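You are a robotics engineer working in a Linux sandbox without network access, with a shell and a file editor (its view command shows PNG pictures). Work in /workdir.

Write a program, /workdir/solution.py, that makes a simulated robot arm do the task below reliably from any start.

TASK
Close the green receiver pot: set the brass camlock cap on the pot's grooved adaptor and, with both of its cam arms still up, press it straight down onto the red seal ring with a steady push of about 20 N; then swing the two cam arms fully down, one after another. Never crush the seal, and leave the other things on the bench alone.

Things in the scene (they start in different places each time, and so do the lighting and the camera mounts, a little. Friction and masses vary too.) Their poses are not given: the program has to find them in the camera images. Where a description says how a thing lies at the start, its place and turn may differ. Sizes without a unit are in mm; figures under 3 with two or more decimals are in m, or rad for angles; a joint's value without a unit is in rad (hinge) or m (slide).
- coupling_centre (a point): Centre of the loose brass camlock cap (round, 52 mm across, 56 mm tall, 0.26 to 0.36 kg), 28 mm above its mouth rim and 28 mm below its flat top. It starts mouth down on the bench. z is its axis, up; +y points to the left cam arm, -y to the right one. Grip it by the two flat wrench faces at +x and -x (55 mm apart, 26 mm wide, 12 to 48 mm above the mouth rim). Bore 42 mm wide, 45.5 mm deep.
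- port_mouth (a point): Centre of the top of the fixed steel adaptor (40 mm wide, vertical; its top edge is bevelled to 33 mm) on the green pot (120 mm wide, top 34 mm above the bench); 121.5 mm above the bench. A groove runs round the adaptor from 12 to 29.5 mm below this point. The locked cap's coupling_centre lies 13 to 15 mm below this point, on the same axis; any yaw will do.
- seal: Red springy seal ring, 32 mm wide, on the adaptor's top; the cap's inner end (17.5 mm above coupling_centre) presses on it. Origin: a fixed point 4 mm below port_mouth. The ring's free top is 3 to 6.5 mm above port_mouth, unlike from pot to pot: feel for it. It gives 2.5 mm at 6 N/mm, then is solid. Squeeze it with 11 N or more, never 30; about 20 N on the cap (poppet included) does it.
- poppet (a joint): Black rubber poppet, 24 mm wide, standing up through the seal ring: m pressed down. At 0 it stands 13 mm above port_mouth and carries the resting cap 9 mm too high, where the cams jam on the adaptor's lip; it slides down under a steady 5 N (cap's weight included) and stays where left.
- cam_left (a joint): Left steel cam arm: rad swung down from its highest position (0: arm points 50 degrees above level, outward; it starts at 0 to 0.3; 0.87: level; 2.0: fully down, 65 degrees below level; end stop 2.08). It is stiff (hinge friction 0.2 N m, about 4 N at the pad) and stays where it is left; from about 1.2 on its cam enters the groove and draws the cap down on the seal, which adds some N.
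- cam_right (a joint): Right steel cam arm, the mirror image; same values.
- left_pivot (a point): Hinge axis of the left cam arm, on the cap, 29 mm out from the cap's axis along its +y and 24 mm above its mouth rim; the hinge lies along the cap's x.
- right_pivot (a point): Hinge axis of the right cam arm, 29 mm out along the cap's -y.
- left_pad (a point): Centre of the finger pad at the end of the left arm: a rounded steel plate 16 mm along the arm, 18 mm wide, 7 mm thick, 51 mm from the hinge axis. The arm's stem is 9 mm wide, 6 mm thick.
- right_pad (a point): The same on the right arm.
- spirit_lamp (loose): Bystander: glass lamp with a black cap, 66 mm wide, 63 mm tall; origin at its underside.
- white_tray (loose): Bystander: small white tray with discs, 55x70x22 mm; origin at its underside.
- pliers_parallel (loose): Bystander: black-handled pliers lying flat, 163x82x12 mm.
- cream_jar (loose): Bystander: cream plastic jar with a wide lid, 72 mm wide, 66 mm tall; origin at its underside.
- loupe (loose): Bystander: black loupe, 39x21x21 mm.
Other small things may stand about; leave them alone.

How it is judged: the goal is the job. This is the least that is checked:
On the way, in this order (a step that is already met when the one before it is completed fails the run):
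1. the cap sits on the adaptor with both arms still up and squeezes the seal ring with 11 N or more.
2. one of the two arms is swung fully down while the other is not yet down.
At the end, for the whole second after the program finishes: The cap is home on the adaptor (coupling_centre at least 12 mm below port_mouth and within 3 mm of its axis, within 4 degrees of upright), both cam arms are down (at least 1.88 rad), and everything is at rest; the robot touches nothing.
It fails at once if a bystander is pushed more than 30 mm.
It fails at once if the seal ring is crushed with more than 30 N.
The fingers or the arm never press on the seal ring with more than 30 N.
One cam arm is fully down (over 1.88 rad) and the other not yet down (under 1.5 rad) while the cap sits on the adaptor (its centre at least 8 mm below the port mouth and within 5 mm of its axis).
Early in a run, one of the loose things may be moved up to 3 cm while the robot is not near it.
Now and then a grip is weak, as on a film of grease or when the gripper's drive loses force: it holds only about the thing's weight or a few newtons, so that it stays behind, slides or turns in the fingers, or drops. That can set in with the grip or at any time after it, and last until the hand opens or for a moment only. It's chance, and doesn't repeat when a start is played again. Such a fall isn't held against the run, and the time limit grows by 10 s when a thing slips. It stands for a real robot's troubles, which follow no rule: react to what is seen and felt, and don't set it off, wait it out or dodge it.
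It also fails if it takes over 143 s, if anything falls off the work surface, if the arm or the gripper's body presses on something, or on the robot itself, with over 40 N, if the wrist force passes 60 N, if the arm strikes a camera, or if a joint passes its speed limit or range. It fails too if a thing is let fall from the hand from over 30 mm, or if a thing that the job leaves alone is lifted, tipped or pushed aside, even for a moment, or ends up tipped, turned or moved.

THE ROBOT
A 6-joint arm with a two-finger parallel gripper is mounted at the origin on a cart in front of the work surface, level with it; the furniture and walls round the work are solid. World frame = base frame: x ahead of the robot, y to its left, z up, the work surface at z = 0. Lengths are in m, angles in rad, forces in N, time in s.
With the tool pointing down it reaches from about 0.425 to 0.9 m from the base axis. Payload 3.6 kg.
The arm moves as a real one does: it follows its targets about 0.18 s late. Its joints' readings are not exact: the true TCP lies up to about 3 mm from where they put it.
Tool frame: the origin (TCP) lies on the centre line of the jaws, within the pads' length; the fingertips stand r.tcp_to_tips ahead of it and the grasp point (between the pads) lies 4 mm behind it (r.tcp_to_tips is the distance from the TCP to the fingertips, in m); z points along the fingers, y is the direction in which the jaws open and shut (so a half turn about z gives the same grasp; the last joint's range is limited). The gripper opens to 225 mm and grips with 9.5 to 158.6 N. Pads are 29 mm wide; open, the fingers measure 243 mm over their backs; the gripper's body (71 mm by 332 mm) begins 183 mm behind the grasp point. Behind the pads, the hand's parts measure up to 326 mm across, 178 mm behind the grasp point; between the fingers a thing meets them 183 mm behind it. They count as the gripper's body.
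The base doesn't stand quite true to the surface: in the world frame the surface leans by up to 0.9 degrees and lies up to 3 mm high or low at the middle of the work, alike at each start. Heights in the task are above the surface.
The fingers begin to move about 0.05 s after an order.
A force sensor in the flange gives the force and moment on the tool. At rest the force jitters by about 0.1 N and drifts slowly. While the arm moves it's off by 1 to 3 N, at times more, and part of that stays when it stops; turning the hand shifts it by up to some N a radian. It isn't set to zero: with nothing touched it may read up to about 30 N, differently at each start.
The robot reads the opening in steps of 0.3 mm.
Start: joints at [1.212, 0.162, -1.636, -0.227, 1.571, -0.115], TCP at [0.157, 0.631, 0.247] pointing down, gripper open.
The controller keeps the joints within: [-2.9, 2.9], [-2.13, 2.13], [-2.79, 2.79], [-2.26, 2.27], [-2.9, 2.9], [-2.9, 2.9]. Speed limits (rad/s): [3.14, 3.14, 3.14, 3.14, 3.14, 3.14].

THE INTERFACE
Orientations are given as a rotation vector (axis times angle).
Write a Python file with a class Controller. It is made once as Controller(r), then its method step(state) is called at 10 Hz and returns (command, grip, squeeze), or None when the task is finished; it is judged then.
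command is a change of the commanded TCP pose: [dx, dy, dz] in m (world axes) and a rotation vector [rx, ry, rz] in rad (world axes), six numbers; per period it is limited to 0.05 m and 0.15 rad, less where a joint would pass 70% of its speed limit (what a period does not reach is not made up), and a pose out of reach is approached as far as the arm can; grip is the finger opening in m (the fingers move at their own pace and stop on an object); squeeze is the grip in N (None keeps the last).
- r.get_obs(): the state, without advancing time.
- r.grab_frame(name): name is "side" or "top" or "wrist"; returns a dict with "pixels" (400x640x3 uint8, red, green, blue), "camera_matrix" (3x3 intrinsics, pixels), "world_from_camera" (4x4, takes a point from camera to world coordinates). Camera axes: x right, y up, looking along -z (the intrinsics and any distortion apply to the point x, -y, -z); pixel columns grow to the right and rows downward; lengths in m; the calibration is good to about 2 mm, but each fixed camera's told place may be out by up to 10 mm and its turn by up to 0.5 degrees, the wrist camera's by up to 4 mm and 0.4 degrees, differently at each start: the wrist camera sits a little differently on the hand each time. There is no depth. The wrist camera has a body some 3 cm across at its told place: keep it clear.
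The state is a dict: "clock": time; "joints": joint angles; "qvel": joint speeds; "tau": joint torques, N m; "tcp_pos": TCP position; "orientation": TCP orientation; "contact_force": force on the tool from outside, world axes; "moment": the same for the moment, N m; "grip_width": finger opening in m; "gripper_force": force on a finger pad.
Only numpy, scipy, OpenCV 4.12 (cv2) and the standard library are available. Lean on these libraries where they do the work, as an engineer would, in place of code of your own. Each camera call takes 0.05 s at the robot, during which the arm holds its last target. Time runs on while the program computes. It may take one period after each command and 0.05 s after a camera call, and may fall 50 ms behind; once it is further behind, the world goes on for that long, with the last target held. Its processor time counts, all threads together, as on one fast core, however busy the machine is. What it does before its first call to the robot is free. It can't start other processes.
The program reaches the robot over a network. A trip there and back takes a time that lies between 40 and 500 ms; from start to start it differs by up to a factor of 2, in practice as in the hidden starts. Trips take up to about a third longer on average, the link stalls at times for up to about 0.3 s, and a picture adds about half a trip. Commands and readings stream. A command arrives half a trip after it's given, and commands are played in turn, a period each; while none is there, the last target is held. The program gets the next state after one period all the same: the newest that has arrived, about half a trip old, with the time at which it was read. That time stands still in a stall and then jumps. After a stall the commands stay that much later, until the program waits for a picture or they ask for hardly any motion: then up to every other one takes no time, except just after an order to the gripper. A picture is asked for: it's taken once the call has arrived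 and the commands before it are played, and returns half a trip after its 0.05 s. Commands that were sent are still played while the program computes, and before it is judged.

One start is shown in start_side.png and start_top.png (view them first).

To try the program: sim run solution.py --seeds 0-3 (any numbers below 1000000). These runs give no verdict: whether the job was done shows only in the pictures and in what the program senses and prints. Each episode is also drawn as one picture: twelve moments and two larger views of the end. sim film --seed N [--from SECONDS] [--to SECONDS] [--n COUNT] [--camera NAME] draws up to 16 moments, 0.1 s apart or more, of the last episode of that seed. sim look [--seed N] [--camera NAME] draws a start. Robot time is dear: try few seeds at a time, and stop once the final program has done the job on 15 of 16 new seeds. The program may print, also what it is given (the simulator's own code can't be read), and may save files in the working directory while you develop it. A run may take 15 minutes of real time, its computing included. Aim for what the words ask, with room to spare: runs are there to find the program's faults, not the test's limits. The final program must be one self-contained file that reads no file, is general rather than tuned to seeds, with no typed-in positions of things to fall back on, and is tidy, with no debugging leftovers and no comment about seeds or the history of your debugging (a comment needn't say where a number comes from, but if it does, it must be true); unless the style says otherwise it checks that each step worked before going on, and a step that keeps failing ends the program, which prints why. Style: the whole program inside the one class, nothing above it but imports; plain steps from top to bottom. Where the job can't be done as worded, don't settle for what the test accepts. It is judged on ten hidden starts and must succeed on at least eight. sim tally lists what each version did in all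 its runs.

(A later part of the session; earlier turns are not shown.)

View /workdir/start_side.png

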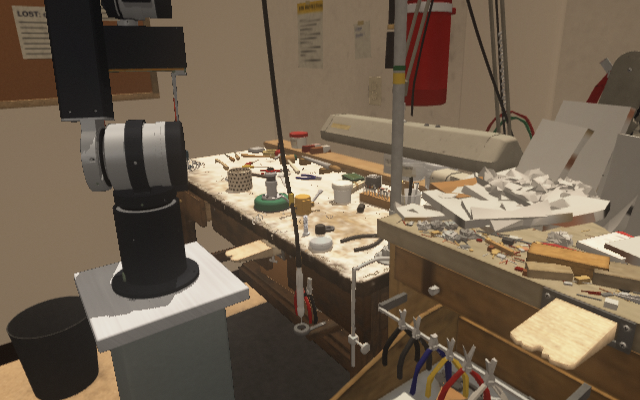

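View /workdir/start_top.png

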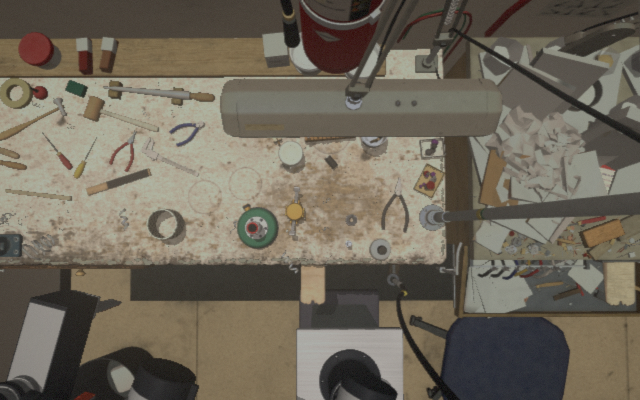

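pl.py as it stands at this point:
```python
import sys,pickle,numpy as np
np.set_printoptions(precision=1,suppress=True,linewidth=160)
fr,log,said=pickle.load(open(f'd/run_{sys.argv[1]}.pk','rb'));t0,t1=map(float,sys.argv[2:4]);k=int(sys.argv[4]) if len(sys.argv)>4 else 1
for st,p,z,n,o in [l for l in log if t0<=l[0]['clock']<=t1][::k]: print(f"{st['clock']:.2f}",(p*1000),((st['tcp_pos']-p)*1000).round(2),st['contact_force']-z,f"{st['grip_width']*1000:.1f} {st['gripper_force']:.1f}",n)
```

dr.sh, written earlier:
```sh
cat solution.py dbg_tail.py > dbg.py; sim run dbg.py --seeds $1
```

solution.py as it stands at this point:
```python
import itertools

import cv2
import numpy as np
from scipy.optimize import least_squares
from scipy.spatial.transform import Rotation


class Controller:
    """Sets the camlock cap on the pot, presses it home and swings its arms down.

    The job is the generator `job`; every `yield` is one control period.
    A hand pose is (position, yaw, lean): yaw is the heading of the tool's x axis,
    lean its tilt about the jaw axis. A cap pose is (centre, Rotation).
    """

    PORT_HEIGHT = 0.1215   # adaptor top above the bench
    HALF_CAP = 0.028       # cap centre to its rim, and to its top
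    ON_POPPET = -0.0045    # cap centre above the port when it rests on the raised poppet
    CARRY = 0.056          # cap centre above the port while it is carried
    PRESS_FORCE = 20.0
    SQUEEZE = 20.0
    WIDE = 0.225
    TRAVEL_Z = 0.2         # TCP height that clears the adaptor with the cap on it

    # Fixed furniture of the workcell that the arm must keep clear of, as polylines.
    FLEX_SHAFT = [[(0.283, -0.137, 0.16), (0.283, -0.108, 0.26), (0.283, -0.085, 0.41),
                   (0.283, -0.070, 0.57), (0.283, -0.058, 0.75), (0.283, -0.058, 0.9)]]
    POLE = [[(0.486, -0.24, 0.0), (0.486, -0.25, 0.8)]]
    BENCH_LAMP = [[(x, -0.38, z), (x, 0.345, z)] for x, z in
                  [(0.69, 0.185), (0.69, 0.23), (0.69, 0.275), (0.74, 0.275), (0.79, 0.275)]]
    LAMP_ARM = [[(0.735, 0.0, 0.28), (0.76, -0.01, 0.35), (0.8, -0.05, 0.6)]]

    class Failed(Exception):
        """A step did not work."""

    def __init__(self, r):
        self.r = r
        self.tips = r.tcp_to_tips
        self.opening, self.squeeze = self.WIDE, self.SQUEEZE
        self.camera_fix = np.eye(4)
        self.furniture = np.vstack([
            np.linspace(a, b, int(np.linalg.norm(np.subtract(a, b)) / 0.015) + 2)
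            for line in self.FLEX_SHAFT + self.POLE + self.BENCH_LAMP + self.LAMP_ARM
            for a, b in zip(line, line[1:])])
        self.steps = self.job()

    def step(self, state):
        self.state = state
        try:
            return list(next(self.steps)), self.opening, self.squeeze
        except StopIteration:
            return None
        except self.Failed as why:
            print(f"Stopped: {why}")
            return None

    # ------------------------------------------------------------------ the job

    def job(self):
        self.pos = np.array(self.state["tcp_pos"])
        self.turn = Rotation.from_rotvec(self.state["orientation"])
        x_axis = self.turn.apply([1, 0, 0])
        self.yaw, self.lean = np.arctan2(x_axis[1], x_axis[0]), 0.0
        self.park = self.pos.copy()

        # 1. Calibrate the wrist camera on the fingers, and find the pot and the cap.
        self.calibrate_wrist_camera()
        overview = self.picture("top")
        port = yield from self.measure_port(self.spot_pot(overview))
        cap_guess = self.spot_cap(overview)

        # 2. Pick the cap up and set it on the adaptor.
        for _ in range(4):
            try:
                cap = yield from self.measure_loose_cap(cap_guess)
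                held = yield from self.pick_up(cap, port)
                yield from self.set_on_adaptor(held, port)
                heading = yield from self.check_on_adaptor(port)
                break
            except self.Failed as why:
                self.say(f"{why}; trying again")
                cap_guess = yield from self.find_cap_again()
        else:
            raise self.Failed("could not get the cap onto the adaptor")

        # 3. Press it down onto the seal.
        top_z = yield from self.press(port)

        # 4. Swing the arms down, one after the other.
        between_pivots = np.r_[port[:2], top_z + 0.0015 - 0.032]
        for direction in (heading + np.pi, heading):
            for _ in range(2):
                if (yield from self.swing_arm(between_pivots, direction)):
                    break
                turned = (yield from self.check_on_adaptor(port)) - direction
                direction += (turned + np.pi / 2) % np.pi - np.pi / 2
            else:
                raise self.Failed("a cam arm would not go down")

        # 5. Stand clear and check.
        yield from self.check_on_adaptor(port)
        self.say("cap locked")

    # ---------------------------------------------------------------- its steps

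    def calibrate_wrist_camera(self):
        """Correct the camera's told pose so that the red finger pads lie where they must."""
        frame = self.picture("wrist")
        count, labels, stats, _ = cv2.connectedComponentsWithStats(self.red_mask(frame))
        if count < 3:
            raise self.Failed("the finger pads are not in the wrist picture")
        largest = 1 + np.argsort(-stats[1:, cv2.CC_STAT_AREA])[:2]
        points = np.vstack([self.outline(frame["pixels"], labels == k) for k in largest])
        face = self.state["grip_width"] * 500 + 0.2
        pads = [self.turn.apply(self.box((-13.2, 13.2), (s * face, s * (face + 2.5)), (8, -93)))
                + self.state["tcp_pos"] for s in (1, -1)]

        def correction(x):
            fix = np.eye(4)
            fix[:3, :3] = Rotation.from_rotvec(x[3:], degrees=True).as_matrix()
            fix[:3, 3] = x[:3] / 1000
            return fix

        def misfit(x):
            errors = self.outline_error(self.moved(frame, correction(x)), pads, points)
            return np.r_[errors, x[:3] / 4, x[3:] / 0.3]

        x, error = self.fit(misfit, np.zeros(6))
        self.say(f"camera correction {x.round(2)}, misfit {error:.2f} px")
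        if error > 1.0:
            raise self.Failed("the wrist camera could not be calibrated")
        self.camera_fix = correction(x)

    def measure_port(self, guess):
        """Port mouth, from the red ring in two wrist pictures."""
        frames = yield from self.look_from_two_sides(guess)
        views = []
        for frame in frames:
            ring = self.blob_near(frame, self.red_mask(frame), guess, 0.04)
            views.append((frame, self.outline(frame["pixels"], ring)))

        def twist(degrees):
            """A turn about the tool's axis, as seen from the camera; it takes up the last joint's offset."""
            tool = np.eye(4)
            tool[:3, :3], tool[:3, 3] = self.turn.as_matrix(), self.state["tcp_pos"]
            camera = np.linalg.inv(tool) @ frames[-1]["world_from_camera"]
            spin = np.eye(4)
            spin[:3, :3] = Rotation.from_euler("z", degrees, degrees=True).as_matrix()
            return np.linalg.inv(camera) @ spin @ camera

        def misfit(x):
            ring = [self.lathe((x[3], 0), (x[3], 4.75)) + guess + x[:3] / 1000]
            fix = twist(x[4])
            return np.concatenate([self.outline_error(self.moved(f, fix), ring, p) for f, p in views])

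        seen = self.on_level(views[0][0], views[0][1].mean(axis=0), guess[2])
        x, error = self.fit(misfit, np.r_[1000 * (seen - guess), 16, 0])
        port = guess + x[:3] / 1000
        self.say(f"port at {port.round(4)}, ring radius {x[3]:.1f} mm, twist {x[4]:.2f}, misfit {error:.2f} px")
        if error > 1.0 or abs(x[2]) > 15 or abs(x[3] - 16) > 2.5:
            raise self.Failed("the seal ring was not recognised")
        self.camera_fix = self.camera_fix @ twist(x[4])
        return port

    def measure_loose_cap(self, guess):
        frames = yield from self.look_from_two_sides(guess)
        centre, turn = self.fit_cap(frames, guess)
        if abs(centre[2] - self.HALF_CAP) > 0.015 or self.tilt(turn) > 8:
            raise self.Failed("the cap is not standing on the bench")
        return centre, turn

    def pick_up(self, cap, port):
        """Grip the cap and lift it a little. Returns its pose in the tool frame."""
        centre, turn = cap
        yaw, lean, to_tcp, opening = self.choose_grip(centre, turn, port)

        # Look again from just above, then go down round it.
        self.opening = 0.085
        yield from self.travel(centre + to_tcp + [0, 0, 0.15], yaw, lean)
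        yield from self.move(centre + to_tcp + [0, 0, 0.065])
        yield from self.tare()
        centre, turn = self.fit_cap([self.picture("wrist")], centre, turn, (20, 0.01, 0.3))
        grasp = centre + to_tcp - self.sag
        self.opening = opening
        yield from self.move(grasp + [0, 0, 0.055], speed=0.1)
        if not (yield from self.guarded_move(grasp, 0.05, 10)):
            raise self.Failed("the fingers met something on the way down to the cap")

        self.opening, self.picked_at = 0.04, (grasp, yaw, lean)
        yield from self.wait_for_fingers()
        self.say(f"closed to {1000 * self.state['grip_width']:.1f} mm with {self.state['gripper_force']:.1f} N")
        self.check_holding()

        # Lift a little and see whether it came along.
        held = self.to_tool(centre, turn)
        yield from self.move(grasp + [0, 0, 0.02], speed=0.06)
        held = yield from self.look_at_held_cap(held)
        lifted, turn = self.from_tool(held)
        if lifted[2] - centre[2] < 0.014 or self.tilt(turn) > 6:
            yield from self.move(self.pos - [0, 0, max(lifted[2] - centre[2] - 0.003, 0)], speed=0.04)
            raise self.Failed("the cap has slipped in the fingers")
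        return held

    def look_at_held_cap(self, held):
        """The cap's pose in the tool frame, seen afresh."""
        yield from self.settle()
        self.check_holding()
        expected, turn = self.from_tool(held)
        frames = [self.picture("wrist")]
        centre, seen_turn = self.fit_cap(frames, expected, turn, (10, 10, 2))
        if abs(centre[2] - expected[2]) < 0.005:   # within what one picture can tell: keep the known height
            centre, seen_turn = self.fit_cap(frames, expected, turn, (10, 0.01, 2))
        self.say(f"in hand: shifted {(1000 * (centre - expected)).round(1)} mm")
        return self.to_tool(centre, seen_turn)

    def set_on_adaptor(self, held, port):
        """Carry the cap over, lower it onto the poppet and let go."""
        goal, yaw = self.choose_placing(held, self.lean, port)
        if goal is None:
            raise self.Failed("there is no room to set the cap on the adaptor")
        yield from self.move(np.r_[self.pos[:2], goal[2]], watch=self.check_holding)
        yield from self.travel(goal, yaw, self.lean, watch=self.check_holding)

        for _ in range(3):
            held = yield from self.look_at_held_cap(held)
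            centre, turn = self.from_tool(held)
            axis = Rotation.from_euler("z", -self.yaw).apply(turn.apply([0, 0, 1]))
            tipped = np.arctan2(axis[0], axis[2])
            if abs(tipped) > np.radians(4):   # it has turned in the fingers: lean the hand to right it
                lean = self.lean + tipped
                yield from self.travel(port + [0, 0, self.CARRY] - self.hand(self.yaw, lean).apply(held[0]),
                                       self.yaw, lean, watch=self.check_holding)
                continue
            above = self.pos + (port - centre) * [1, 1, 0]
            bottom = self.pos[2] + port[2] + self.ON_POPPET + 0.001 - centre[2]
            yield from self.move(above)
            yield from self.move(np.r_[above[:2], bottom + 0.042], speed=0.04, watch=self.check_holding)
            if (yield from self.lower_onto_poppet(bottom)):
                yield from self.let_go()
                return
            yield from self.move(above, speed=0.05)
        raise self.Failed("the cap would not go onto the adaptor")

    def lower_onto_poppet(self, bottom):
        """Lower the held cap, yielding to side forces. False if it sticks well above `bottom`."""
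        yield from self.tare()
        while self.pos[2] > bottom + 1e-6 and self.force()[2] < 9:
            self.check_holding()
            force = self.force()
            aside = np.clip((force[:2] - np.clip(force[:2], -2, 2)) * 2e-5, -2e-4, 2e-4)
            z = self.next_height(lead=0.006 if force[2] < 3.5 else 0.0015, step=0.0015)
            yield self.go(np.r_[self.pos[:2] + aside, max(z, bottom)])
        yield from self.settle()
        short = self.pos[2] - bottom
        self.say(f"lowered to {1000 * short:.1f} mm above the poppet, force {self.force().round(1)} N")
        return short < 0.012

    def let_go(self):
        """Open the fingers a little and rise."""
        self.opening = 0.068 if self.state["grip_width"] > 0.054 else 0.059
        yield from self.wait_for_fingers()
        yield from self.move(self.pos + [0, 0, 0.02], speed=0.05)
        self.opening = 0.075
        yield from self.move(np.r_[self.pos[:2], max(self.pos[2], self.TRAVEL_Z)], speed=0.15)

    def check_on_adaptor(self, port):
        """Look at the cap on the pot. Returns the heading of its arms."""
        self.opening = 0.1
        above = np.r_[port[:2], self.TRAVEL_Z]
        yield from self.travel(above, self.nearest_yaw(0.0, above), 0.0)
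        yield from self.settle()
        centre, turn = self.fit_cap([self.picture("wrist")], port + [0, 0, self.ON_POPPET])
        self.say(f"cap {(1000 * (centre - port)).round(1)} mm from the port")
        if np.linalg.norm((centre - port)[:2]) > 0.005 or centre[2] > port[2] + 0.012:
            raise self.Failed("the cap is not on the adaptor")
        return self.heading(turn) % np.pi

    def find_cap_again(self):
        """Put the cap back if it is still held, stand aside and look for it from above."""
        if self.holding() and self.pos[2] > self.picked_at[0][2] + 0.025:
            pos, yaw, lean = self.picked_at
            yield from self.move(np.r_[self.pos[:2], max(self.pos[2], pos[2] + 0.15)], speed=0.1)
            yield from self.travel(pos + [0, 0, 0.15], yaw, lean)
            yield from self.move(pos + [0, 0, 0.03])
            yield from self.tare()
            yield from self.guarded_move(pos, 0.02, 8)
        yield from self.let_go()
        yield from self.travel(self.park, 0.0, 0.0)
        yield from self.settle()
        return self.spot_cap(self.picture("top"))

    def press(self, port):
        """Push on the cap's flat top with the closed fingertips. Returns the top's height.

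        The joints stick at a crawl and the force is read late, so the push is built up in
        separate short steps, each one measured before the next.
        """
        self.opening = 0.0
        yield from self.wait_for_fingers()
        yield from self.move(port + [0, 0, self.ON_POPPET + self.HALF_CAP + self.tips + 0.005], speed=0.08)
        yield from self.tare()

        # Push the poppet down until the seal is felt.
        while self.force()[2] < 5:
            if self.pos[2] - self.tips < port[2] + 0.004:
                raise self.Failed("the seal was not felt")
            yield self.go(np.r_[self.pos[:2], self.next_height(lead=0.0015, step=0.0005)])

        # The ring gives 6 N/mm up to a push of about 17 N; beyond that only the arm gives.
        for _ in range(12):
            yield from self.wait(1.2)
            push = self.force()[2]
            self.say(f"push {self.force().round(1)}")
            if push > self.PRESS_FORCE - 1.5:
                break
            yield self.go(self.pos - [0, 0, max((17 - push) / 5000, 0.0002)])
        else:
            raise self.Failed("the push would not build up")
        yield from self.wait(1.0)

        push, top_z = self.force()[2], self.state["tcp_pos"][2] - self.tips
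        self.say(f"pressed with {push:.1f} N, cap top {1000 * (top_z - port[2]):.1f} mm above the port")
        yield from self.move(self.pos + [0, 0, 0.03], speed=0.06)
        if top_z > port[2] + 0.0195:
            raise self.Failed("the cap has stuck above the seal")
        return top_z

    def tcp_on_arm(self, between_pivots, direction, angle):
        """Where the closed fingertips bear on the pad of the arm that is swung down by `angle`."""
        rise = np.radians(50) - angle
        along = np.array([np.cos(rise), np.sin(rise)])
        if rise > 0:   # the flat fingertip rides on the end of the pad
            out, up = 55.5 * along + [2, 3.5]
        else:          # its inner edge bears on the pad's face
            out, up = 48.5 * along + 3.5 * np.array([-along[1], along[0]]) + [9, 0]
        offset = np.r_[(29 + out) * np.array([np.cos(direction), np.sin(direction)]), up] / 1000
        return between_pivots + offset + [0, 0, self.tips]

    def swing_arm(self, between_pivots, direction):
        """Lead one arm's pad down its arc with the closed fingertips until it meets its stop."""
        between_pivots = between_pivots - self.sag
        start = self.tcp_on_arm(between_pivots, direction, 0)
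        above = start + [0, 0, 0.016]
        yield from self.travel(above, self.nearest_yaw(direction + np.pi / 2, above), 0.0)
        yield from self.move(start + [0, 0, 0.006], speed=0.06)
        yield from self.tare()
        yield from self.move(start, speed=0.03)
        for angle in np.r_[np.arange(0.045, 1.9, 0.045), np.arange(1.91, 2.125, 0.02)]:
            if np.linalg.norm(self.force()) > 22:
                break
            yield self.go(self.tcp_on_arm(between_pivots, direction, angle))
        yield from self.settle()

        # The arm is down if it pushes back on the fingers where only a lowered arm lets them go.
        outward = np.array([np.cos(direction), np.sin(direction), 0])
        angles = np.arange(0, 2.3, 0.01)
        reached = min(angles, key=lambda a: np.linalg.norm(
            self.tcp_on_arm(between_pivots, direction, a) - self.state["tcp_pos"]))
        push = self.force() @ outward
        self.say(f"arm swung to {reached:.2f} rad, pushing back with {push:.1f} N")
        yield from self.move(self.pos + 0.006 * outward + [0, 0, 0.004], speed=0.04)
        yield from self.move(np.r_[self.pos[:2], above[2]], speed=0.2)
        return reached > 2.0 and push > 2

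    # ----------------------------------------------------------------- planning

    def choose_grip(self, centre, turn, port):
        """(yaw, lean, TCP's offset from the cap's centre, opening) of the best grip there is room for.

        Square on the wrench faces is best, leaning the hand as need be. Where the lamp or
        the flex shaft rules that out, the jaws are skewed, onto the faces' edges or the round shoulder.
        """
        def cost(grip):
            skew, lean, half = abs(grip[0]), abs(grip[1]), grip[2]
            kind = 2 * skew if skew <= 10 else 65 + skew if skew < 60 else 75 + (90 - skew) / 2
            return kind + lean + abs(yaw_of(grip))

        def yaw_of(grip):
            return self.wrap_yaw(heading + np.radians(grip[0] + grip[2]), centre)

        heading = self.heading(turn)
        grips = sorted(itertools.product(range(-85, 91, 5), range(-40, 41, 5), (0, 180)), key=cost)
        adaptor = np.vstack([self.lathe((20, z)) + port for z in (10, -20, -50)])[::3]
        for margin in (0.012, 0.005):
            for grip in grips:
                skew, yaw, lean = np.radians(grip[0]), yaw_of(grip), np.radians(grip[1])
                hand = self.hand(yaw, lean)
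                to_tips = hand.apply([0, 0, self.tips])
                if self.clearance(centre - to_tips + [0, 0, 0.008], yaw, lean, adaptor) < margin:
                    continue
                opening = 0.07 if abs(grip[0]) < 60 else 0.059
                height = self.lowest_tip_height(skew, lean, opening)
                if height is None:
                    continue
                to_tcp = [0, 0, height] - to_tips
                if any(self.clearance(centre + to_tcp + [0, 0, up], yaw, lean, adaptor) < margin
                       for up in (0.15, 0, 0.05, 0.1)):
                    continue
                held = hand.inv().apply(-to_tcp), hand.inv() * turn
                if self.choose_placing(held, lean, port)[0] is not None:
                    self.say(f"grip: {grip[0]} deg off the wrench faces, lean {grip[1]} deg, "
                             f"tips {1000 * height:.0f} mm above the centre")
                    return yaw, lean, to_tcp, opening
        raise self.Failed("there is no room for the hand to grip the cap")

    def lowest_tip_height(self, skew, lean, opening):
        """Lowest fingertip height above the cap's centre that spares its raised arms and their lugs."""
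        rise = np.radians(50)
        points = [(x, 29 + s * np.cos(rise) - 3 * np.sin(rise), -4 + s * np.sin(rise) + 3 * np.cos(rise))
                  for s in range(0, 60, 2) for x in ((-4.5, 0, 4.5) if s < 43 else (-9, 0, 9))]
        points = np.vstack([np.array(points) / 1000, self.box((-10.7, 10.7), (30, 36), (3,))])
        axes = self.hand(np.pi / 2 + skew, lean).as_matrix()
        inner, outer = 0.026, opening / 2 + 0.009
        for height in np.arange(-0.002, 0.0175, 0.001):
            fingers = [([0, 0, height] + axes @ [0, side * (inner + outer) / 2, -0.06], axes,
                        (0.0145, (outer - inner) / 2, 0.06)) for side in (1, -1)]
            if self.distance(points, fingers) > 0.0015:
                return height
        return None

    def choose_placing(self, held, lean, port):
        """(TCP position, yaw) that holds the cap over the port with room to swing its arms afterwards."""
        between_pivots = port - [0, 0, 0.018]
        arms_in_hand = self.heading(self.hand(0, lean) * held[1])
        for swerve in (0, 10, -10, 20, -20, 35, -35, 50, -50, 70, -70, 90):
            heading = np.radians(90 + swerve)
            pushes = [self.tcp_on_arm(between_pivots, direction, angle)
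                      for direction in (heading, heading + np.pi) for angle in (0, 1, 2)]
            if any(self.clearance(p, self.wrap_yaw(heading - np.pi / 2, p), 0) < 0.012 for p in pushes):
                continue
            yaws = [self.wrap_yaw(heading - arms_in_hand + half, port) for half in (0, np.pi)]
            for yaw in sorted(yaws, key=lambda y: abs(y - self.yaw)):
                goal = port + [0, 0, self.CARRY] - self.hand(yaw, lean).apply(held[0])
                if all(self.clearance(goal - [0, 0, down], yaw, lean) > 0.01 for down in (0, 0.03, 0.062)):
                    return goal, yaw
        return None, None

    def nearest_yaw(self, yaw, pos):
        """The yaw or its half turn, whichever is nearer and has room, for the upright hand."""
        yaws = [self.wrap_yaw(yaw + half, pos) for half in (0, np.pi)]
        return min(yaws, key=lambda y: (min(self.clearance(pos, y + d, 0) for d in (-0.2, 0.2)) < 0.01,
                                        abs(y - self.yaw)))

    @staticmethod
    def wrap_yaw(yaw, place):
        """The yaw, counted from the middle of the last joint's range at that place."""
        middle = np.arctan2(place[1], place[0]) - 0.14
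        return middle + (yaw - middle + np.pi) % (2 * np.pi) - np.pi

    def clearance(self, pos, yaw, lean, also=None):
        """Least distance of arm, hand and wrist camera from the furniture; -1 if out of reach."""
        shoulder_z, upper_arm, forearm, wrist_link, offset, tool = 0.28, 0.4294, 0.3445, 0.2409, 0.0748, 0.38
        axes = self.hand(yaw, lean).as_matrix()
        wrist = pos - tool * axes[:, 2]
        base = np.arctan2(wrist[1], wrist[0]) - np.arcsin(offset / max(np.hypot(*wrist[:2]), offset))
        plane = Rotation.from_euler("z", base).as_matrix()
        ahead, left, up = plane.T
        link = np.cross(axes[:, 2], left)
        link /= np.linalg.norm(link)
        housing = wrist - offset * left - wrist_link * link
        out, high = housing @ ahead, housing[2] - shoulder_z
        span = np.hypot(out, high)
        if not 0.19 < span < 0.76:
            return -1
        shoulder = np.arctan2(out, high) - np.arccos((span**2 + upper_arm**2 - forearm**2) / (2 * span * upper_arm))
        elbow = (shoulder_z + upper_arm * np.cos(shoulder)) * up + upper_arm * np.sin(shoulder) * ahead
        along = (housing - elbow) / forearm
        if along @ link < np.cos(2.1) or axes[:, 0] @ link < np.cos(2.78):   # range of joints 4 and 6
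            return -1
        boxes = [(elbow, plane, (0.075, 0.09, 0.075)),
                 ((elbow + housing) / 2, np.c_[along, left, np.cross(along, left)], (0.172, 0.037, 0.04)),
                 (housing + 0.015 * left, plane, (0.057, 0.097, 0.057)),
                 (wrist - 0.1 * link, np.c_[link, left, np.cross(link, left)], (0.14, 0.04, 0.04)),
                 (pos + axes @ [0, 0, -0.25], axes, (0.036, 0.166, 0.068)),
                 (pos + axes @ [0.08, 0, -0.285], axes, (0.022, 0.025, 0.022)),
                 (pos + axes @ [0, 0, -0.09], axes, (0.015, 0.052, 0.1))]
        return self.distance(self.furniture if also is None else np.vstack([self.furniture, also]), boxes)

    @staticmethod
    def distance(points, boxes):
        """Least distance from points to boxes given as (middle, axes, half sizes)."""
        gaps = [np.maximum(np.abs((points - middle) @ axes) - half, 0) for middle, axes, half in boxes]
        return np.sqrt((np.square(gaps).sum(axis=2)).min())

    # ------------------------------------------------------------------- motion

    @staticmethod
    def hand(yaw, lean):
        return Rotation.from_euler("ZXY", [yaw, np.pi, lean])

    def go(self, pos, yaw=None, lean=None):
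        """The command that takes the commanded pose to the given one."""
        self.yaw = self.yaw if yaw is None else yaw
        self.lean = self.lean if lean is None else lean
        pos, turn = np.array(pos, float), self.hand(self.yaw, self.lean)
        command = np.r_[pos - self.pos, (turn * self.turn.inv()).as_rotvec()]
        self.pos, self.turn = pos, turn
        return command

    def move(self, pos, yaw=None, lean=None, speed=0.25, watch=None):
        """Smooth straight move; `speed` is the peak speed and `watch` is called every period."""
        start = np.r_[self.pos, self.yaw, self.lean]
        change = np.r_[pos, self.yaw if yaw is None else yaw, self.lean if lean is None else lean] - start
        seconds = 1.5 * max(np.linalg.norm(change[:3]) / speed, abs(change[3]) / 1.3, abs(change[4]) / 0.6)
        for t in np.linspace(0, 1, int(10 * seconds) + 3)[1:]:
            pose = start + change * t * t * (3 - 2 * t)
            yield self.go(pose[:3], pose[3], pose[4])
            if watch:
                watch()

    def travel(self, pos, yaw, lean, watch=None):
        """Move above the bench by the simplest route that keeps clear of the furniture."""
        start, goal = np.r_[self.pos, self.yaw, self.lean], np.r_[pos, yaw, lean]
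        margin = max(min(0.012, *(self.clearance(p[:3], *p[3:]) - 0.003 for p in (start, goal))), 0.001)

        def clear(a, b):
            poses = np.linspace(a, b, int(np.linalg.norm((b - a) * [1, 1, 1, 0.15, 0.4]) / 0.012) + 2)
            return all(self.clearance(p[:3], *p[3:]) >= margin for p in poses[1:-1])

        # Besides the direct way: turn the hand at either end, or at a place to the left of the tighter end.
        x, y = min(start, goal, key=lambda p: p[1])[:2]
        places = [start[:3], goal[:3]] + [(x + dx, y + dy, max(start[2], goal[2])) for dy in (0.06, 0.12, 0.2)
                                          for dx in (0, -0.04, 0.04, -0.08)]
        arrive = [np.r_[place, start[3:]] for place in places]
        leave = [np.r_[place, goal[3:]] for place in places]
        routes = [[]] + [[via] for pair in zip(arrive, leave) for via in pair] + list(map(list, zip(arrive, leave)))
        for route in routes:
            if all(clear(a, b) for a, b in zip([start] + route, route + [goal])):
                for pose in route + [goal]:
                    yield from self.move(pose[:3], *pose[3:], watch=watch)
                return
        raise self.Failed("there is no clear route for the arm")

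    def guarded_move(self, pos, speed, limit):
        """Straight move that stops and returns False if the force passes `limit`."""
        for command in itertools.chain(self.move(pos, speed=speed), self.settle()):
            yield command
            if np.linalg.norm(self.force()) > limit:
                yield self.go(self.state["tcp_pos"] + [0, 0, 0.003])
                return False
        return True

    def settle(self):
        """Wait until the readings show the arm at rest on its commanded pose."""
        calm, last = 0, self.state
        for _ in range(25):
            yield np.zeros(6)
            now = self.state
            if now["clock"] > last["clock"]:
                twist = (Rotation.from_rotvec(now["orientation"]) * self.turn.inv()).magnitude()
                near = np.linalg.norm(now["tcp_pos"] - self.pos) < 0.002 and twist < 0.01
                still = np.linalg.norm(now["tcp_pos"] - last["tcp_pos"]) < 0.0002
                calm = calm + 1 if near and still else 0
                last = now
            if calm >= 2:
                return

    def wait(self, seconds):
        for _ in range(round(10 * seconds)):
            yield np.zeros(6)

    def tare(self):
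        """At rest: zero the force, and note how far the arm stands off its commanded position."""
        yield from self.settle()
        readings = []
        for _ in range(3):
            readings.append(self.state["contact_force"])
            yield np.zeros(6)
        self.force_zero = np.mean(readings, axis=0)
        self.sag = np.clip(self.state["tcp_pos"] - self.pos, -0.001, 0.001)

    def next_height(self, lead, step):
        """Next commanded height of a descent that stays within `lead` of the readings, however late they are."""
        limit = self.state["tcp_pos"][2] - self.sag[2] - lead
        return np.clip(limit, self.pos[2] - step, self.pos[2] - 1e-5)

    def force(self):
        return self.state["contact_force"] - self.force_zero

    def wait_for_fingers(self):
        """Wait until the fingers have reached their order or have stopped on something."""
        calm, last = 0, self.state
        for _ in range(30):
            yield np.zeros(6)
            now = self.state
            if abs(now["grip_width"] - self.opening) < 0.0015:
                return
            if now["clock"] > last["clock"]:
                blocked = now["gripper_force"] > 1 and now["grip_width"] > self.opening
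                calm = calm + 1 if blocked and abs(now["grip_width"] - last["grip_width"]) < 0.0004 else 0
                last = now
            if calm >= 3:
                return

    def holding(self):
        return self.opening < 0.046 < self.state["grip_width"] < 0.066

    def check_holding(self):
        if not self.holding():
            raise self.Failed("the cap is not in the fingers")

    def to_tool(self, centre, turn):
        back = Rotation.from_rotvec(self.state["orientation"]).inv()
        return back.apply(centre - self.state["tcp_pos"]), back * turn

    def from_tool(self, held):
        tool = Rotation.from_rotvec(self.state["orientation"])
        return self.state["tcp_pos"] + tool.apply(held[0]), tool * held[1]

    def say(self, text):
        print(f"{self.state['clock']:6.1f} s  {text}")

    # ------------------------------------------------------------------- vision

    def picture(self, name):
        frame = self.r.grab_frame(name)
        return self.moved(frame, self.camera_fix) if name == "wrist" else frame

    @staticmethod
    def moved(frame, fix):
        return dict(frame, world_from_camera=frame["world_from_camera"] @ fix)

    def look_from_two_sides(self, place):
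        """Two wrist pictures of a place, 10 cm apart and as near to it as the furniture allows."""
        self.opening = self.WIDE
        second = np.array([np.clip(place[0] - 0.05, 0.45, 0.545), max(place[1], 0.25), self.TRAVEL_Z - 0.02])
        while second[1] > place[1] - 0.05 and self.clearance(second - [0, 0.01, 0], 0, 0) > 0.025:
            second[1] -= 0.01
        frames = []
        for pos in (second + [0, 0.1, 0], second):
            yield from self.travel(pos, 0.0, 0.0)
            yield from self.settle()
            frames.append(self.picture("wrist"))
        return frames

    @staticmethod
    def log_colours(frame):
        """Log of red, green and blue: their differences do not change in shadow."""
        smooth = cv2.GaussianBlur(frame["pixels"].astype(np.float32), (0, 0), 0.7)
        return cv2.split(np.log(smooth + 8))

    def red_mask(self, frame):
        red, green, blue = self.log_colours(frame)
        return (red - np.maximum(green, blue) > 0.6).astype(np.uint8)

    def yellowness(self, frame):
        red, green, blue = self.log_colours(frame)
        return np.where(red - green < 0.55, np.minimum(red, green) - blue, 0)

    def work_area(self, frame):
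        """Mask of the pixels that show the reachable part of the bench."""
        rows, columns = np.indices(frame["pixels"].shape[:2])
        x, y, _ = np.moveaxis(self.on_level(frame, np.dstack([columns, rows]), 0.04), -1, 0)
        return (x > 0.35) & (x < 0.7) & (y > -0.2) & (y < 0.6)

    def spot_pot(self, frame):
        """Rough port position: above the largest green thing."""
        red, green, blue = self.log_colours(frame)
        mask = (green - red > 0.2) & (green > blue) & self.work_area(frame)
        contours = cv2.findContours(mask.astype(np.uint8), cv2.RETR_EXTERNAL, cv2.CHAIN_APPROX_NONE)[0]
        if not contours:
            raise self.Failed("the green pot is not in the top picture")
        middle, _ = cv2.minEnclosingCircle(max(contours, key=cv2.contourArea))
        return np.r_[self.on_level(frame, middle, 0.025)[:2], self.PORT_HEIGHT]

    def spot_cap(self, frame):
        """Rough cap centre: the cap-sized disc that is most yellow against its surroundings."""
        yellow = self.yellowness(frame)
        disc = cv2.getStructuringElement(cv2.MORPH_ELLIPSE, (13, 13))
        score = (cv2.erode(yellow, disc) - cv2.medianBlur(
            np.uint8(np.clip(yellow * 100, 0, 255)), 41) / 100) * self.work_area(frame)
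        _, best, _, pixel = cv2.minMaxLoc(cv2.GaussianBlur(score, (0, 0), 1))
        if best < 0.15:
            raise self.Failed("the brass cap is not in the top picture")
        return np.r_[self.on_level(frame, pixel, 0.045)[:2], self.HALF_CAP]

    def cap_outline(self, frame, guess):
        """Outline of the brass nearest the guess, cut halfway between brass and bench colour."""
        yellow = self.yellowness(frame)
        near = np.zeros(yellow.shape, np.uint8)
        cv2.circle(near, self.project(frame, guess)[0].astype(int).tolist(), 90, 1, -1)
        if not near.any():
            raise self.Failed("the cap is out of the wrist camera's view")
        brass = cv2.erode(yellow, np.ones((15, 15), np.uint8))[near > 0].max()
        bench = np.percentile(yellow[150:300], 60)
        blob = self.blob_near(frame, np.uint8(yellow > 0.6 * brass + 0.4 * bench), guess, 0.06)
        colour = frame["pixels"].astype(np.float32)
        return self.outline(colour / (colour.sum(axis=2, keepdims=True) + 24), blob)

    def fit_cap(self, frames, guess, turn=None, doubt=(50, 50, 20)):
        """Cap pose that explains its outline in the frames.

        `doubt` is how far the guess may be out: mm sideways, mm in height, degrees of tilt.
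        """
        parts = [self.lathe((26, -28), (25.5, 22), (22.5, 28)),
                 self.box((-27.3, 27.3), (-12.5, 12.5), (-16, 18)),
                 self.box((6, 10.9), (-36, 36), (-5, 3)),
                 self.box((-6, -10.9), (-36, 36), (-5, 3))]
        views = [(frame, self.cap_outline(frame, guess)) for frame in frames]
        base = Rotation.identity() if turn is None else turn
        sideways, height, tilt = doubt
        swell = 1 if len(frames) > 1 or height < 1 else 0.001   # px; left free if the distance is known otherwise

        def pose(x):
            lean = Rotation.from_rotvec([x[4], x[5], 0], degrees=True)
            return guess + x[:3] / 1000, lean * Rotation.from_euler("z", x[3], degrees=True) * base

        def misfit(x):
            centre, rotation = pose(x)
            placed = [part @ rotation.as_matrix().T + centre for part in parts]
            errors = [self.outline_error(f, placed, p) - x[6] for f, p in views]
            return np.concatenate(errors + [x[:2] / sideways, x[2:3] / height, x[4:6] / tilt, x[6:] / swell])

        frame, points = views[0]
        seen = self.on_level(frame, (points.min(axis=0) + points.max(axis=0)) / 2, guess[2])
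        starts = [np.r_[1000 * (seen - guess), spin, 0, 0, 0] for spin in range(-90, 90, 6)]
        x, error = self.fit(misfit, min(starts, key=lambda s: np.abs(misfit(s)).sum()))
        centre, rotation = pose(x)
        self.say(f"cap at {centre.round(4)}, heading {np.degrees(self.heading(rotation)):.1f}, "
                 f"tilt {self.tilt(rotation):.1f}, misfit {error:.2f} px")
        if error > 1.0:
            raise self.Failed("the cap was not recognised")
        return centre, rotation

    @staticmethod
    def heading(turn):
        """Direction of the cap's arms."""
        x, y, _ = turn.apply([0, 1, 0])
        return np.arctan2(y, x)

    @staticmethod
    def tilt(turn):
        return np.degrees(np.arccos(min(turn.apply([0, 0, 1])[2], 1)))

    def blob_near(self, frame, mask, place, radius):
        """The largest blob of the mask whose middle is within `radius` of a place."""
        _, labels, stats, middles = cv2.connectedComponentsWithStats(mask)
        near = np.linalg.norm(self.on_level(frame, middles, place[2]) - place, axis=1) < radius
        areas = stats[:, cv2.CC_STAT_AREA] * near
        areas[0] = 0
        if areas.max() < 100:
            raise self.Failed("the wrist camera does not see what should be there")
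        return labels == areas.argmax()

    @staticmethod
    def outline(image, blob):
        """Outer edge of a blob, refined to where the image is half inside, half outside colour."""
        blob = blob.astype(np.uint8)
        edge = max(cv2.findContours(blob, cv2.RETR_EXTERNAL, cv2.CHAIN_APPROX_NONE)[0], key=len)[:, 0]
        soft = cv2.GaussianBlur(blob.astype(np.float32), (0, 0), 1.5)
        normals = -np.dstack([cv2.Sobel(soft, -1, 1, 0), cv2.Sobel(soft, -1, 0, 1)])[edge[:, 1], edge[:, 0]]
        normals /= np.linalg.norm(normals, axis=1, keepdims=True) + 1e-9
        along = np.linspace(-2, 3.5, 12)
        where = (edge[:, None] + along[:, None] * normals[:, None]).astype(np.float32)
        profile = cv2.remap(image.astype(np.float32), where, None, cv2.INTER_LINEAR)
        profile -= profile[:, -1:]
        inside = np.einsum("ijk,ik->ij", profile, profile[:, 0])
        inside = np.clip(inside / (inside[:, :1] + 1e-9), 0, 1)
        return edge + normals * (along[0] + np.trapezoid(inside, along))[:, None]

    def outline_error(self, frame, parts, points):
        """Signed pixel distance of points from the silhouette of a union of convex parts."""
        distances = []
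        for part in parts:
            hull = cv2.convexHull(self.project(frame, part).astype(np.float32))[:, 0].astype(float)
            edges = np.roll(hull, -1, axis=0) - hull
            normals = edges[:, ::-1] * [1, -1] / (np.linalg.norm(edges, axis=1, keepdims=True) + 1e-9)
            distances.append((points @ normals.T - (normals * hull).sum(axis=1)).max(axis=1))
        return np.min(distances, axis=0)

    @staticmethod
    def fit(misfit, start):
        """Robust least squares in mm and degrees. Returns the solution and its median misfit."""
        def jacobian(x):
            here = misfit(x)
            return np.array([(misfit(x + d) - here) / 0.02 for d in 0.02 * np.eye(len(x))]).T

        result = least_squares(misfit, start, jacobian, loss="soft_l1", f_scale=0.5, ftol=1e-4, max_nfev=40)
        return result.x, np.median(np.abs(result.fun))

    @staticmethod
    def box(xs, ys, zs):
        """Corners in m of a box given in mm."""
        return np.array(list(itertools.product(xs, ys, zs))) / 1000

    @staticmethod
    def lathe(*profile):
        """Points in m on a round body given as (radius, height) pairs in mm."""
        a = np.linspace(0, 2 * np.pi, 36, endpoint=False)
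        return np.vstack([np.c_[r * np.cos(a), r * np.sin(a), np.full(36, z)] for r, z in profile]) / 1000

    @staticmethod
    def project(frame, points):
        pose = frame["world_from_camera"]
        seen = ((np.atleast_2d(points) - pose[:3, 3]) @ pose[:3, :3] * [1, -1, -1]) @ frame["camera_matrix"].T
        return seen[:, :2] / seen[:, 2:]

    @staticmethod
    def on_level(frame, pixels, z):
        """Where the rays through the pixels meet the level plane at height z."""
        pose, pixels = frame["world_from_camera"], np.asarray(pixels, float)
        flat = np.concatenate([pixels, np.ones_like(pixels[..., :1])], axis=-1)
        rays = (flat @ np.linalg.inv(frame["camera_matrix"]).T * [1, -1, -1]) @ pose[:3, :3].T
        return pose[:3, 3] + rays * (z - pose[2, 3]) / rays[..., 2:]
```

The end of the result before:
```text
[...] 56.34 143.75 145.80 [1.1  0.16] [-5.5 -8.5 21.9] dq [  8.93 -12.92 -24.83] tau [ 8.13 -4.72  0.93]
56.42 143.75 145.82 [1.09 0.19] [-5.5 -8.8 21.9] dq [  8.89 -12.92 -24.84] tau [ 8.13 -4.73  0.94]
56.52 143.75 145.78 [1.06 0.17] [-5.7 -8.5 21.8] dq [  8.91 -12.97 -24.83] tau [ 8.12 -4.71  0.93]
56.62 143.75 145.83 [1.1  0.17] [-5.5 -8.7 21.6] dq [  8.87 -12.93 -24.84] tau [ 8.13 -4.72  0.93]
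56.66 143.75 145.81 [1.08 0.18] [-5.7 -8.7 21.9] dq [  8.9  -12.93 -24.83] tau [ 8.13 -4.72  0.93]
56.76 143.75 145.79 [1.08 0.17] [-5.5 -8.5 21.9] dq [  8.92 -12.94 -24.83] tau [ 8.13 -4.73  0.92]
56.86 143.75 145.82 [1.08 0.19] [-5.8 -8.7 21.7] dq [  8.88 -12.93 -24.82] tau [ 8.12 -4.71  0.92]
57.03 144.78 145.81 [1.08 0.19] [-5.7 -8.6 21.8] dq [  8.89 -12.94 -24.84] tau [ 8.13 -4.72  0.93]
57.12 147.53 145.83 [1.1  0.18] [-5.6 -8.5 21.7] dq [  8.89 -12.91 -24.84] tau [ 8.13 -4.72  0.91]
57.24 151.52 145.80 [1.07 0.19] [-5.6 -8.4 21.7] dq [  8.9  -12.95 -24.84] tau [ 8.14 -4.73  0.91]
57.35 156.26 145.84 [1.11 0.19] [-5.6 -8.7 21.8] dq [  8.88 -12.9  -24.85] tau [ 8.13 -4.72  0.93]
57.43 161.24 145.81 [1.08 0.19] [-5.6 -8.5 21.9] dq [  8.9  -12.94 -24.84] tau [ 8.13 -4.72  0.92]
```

```bash
cd /workdir; cat > ed.py <<'E'
s=open('solution.py').read()
def between(a,b,new):
    global s
    i=s.index(a);j=s.index(b,i);s=s[:i]+new+s[j:]
def rep(a,b):
    global s
    assert a in s,a
    s=s.replace(a,b)
def save(): open('solution.py','w').write(s)
E
cat > edit4.py <<'E'
from ed import *
between('    def press(self','    def tcp_on_arm','''    def press(self, port):
        """Push on the cap's flat top with the closed fingertips. Returns the top's height.

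        The force is read late, and the joints stick and jump when inched under load. So the
        depth for the full push is found by smooth strokes, each a little deeper than the last.
        """
        self.opening = 0.0
        yield from self.wait_for_fingers()
        raised = port + [0, 0, self.ON_POPPET + self.HALF_CAP + self.tips]
        yield from self.move(raised + [0, 0, 0.005], speed=0.08)
        yield from self.tare()

        # Push the poppet down until the seal is felt.
        yield from self.move(raised - [0, 0, 0.003], speed=0.012)
        while self.force()[2] < 5.5:
            if self.pos[2] < raised[2] - 0.019:
                raise self.Failed("the seal was not felt")
            yield self.go(np.r_[self.pos[:2], self.next_height(lead=0.0015, step=0.0005)])
        push = yield from self.steady_push()

        # Ring and arm give about 4.5 N/mm up to a push of 17 N; then the ring is solid.
        bottom = self.pos.copy()
        for _ in range(7):
            if push > self.PRESS_FORCE - 2:
                break
            bottom[2] -= np.clip((17 - push) / 4500, 0.00018, 0.002 if push < 12 else 0.0006)
            yield from self.move(bottom + [0, 0, 0.007], speed=0.03)
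            yield from self.move(bottom, speed=0.012)
            push = yield from self.steady_push()
        else:
            raise self.Failed("the push would not build up")
        yield from self.wait(1.0)

        top_z = self.state["tcp_pos"][2] - self.tips
        self.say(f"pressed with {push:.1f} N, cap top {1000 * (top_z - port[2]):.1f} mm above the port")
        yield from self.move(self.pos + [0, 0, 0.03], speed=0.06)
        if top_z > port[2] + 0.0195:
            raise self.Failed("the cap has stuck above the seal")
        return top_z

    def steady_push(self):
        """The downward push, once the late readings have caught up and stopped changing."""
        yield from self.wait(0.6)
        pushes = {}
        for _ in range(25):
            pushes[self.state["clock"]] = self.force()[2]
            latest = list(pushes.values())[-4:]
            if len(latest) == 4 and np.ptp(latest) < 0.6 and latest[-1] > 4:
                break
            yield np.zeros(6)
        self.say(f"push {self.force().round(1)} at {self.pos[2]*1000:.2f} {self.state['tcp_pos'][2]*1000:.2f}")
        return np.mean(latest)

''')
rep("self.fit_cap(frames, guess)\n        if abs(centre[2] - self.HALF_CAP) > 0.015 or self.tilt(turn) > 8:","self.fit_cap(frames, guess, doubt=(50, 50, 0.01))\n        if abs(centre[2] - self.HALF_CAP) > 0.015:")
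rep("(20, 0.01, 0.3))","(20, 0.01, 0.01))")
save()
E
python3 edit4.py; python3 pl.py 3.007 70 73.5 2; bash dr.sh 30; bash dr.sh 12
```

```text
70.04 [428.6 203.4  82.1] [  0.5 -10.5  18.7] [-0.4  0.8  4.4] 0.6 1.9 swing_arm
70.25 [428.6 206.4  78.9] [  0.3 -12.   17.5] [ 1.5 -1.7  4.4] 0.6 2.0 swing_arm
70.48 [428.7 209.7  76. ] [  0.1 -13.   15.7] [ 1.2 -3.5  3.2] 0.6 2.1 swing_arm
70.67 [428.7 212.3  74.1] [ -0.  -13.4  13.9] [ 1.2 -4.1  2.2] 0.6 2.1 swing_arm
70.87 [428.7 213.9  73.1] [ -0.1 -12.6  11.5] [ 1.2 -5.   1.2] 0.6 2.1 swing_arm
71.08 [428.7 215.6  72.1] [ -0.1 -11.3   9. ] [ 0.4 -5.7  1.5] 0.6 2.1 swing_arm
71.26 [428.7 217.3  71.1] [ -0.1 -10.1   7.2] [ 1.  -5.2  1.1] 0.6 2.2 swing_arm
71.48 [428.7 219.   70.2] [-0.1 -8.3  5.1] [ 0.6 -5.1 -0.1] 0.6 2.1 swing_arm
71.69 [428.7 220.8  69.4] [-0.  -8.   4.5] [-0.2 -5.2 -0.4] 0.6 2.1 swing_arm
71.85 [428.7 220.8  69.4] [-0.1 -6.7  3.6] [-0.  -5.5 -0.8] 0.6 2.1 swing_arm/settle
72.05 [428.7 220.8  69.4] [-0.1 -5.   2.6] [ 0.3 -5.2 -0.4] 0.6 2.1 swing_arm/settle
72.29 [428.7 220.8  69.4] [-0.1 -3.   1.5] [ 0.8 -5.  -0.1] 0.6 2.1 swing_arm/settle
72.40 [428.7 220.8  69.4] [-0.2 -2.   1. ] [ 0.9 -4.1  1.2] 0.6 2.1 swing_arm/settle
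72.66 [428.7 220.8  69.4] [-0.4 -0.5  0.1] [ 0.8 -3.4  2.8] 0.6 2.0 swing_arm/settle
72.87 [428.7 220.8  69.4] [-0.6 -0.1 -0.1] [ 1.3 -3.2  2.8] 0.6 2.0 swing_arm/settle
73.09 [428.7 217.8  71.4] [-0.6  3.  -2.1] [ 1.2 -3.6  2.5] 0.6 2.0 swing_arm/move
73.29 [428.7 214.8  73.4] [-0.6  6.  -4.1] [ 1.4 -3.5  2.4] 0.6 2.0 swing_arm/move
73.47 [428.7 214.8  86.4] [ -0.7   6.  -17.1] [ 1.4 -3.4  2.6] 0.6 2.0 swing_arm/move
seed 30: ran (117.95 s, 0.14 s of it while the program computed)
  peaks (forces smoothed over 0.04 s; joint_speed as a share of its limit): {'wrist_N': 23.66, 'joint_speed': 0.25}
  printed:
       0.0 s  camera correction [-1.14  3.72  0.8  -0.23 -0.14 -0.19], misfit 0.20 px
       8.1 s  port at [0.429  0.2781 0.1236], ring radius 15.0 mm, twist 0.64, misfit 0.23 px
      13.9 s  cap at [0.5863 0.2031 0.0294], heading 72.4, tilt 0.0, misfit 0.27 px
      13.9 s  grip: 90 deg off the wrench faces, lean 0 deg, tips 15 mm above the centre
      18.0 s  cap at [0.5865 0.2031 0.0294], heading 72.6, tilt 0.0, misfit 0.30 px
      23.1 s  closed to 51.2 mm with 20.0 N
      25.0 s  the cap is not in the fingers; trying again
      41.3 s  cap at [0.5831 0.2003 0.0296], heading 72.1, tilt 0.0, misfit 0.27 px
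      41.3 s  grip: 90 deg off the wrench faces, lean 0 deg, tips 15 mm above the centre
      45.4 s  cap at [0.5834 0.2004 0.0296], heading 72.1, tilt 0.0, misfit 0.29 px
      50.7 s  closed to 51.2 mm with 20.0 N
      52.5 s  cap at [0.5831 0.2005 0.048 ], heading 72.2, tilt 0.9, misfit 0.35 px
      52.5 s  cap at [0.5835 0.2004 0.0495], heading 72.3, tilt 0.5, misfit 0.35 px
      52.5 s  in hand: shifted [0.2 0.1 0. ] mm
      56.6 s  cap at [0.429  0.2784 0.1791], heading 89.8, tilt 1.7, misfit 0.48 px
      56.6 s  cap at [0.4291 0.2784 0.1801], heading 90.0, tilt 1.0, misfit 0.45 px
      56.6 s  in hand: shifted [-0.  -0.1  0. ] mm
      67.1 s  lowered to 0.0 mm above the poppet, force [ 0.1 -0.1  0. ] N
      70.4 s  cap at [0.4282 0.2781 0.1161], heading 89.7, tilt 1.6, misfit 0.34 px
      70.4 s  cap [-0.8 -0.  -7.5] mm from the port
      81.5 s  push [-6.1  0.5 10.2] at 145.50 146.35
      83.9 s  push [-5.8 -2.  14.9] at 143.98 145.46
      86.6 s  push [-6.3 -3.  17.6] at 143.47 145.28
      89.5 s  push [-7.7 -3.5 20. ] at 143.29 145.25
      90.5 s  pressed with 19.8 N, cap top 13.7 mm above the port
     101.1 s  arm swung to 2.11 rad, pushing back with 4.1 N
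     112.3 s  arm swung to 2.10 rad, pushing back with 3.9 N
     115.4 s  cap at [0.4288 0.2783 0.1089], heading 90.4, tilt 1.5, misfit 0.34 px
     115.4 s  cap [ -0.2   0.2 -14.7] mm from the port
     115.4 s  cap locked
    dump 3.007
seed 30 drawn, picture: /workdir/pics/film_10_30.png
1 run
seed 12: ran (87.48 s, 0.05 s of it while the program computed)
  peaks (forces smoothed over 0.04 s; joint_speed as a share of its limit): {'wrist_N': 22.36, 'joint_speed': 0.46}
  printed:
       0.0 s  camera correction [-0.63  0.86 -4.06  0.06 -0.07 -0.06], misfit 0.18 px
       8.0 s  port at [0.5853 0.2579 0.125 ], ring radius 15.1 mm, twist 0.70, misfit 0.15 px
      12.8 s  cap at [0.5801 0.0598 0.0286], heading 125.8, tilt 0.0, misfit 0.41 px
      12.8 s  grip: 0 deg off the wrench faces, lean 30 deg, tips -2 mm above the centre
      17.3 s  cap at [0.581  0.0583 0.0286], heading 125.5, tilt 0.0, misfit 0.32 px
      22.0 s  closed to 54.8 mm with 20.0 N
      23.7 s  cap at [0.581  0.0587 0.0495], heading 125.6, tilt 1.4, misfit 0.42 px
      23.7 s  cap at [0.5811 0.0585 0.0485], heading 125.5, tilt 1.4, misfit 0.41 px
      23.7 s  in hand: shifted [0.3 0.2 0. ] mm
      28.1 s  cap at [0.5851 0.2586 0.1834], heading 100.1, tilt 2.0, misfit 0.33 px
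      28.1 s  cap at [0.5852 0.2581 0.1816], heading 100.0, tilt 1.8, misfit 0.33 px
      28.1 s  in hand: shifted [-0.2 -0.1  0. ] mm
      37.0 s  lowered to 0.0 mm above the poppet, force [ 0.4 -0.1  0.3] N
      42.2 s  cap at [0.5845 0.2585 0.1165], heading 99.8, tilt 1.0, misfit 0.30 px
      42.2 s  cap [-0.7  0.6 -8.6] mm from the port
      52.6 s  push [-3.6 -0.8  9.5] at 145.81 147.07
      54.9 s  push [-4.5 -1.2 14.3] at 144.13 146.19
      57.3 s  push [-5.1 -1.3 16.6] at 143.53 145.97
      60.0 s  push [-7.  -2.2 19.6] at 143.35 145.92
      61.1 s  pressed with 19.4 N, cap top 12.9 mm above the port
      71.3 s  arm swung to 2.10 rad, pushing back with 5.6 N
      82.2 s  arm swung to 2.09 rad, pushing back with 6.9 N
      85.3 s  cap at [0.5854 0.2584 0.11  ], heading 96.6, tilt 1.0, misfit 0.29 px
      85.3 s  cap [  0.1   0.5 -15. ] mm from the port
      85.3 s  cap locked
    dump 5.339
seed 12 drawn, picture: /workdir/pics/film_11_12.png
1 run
```

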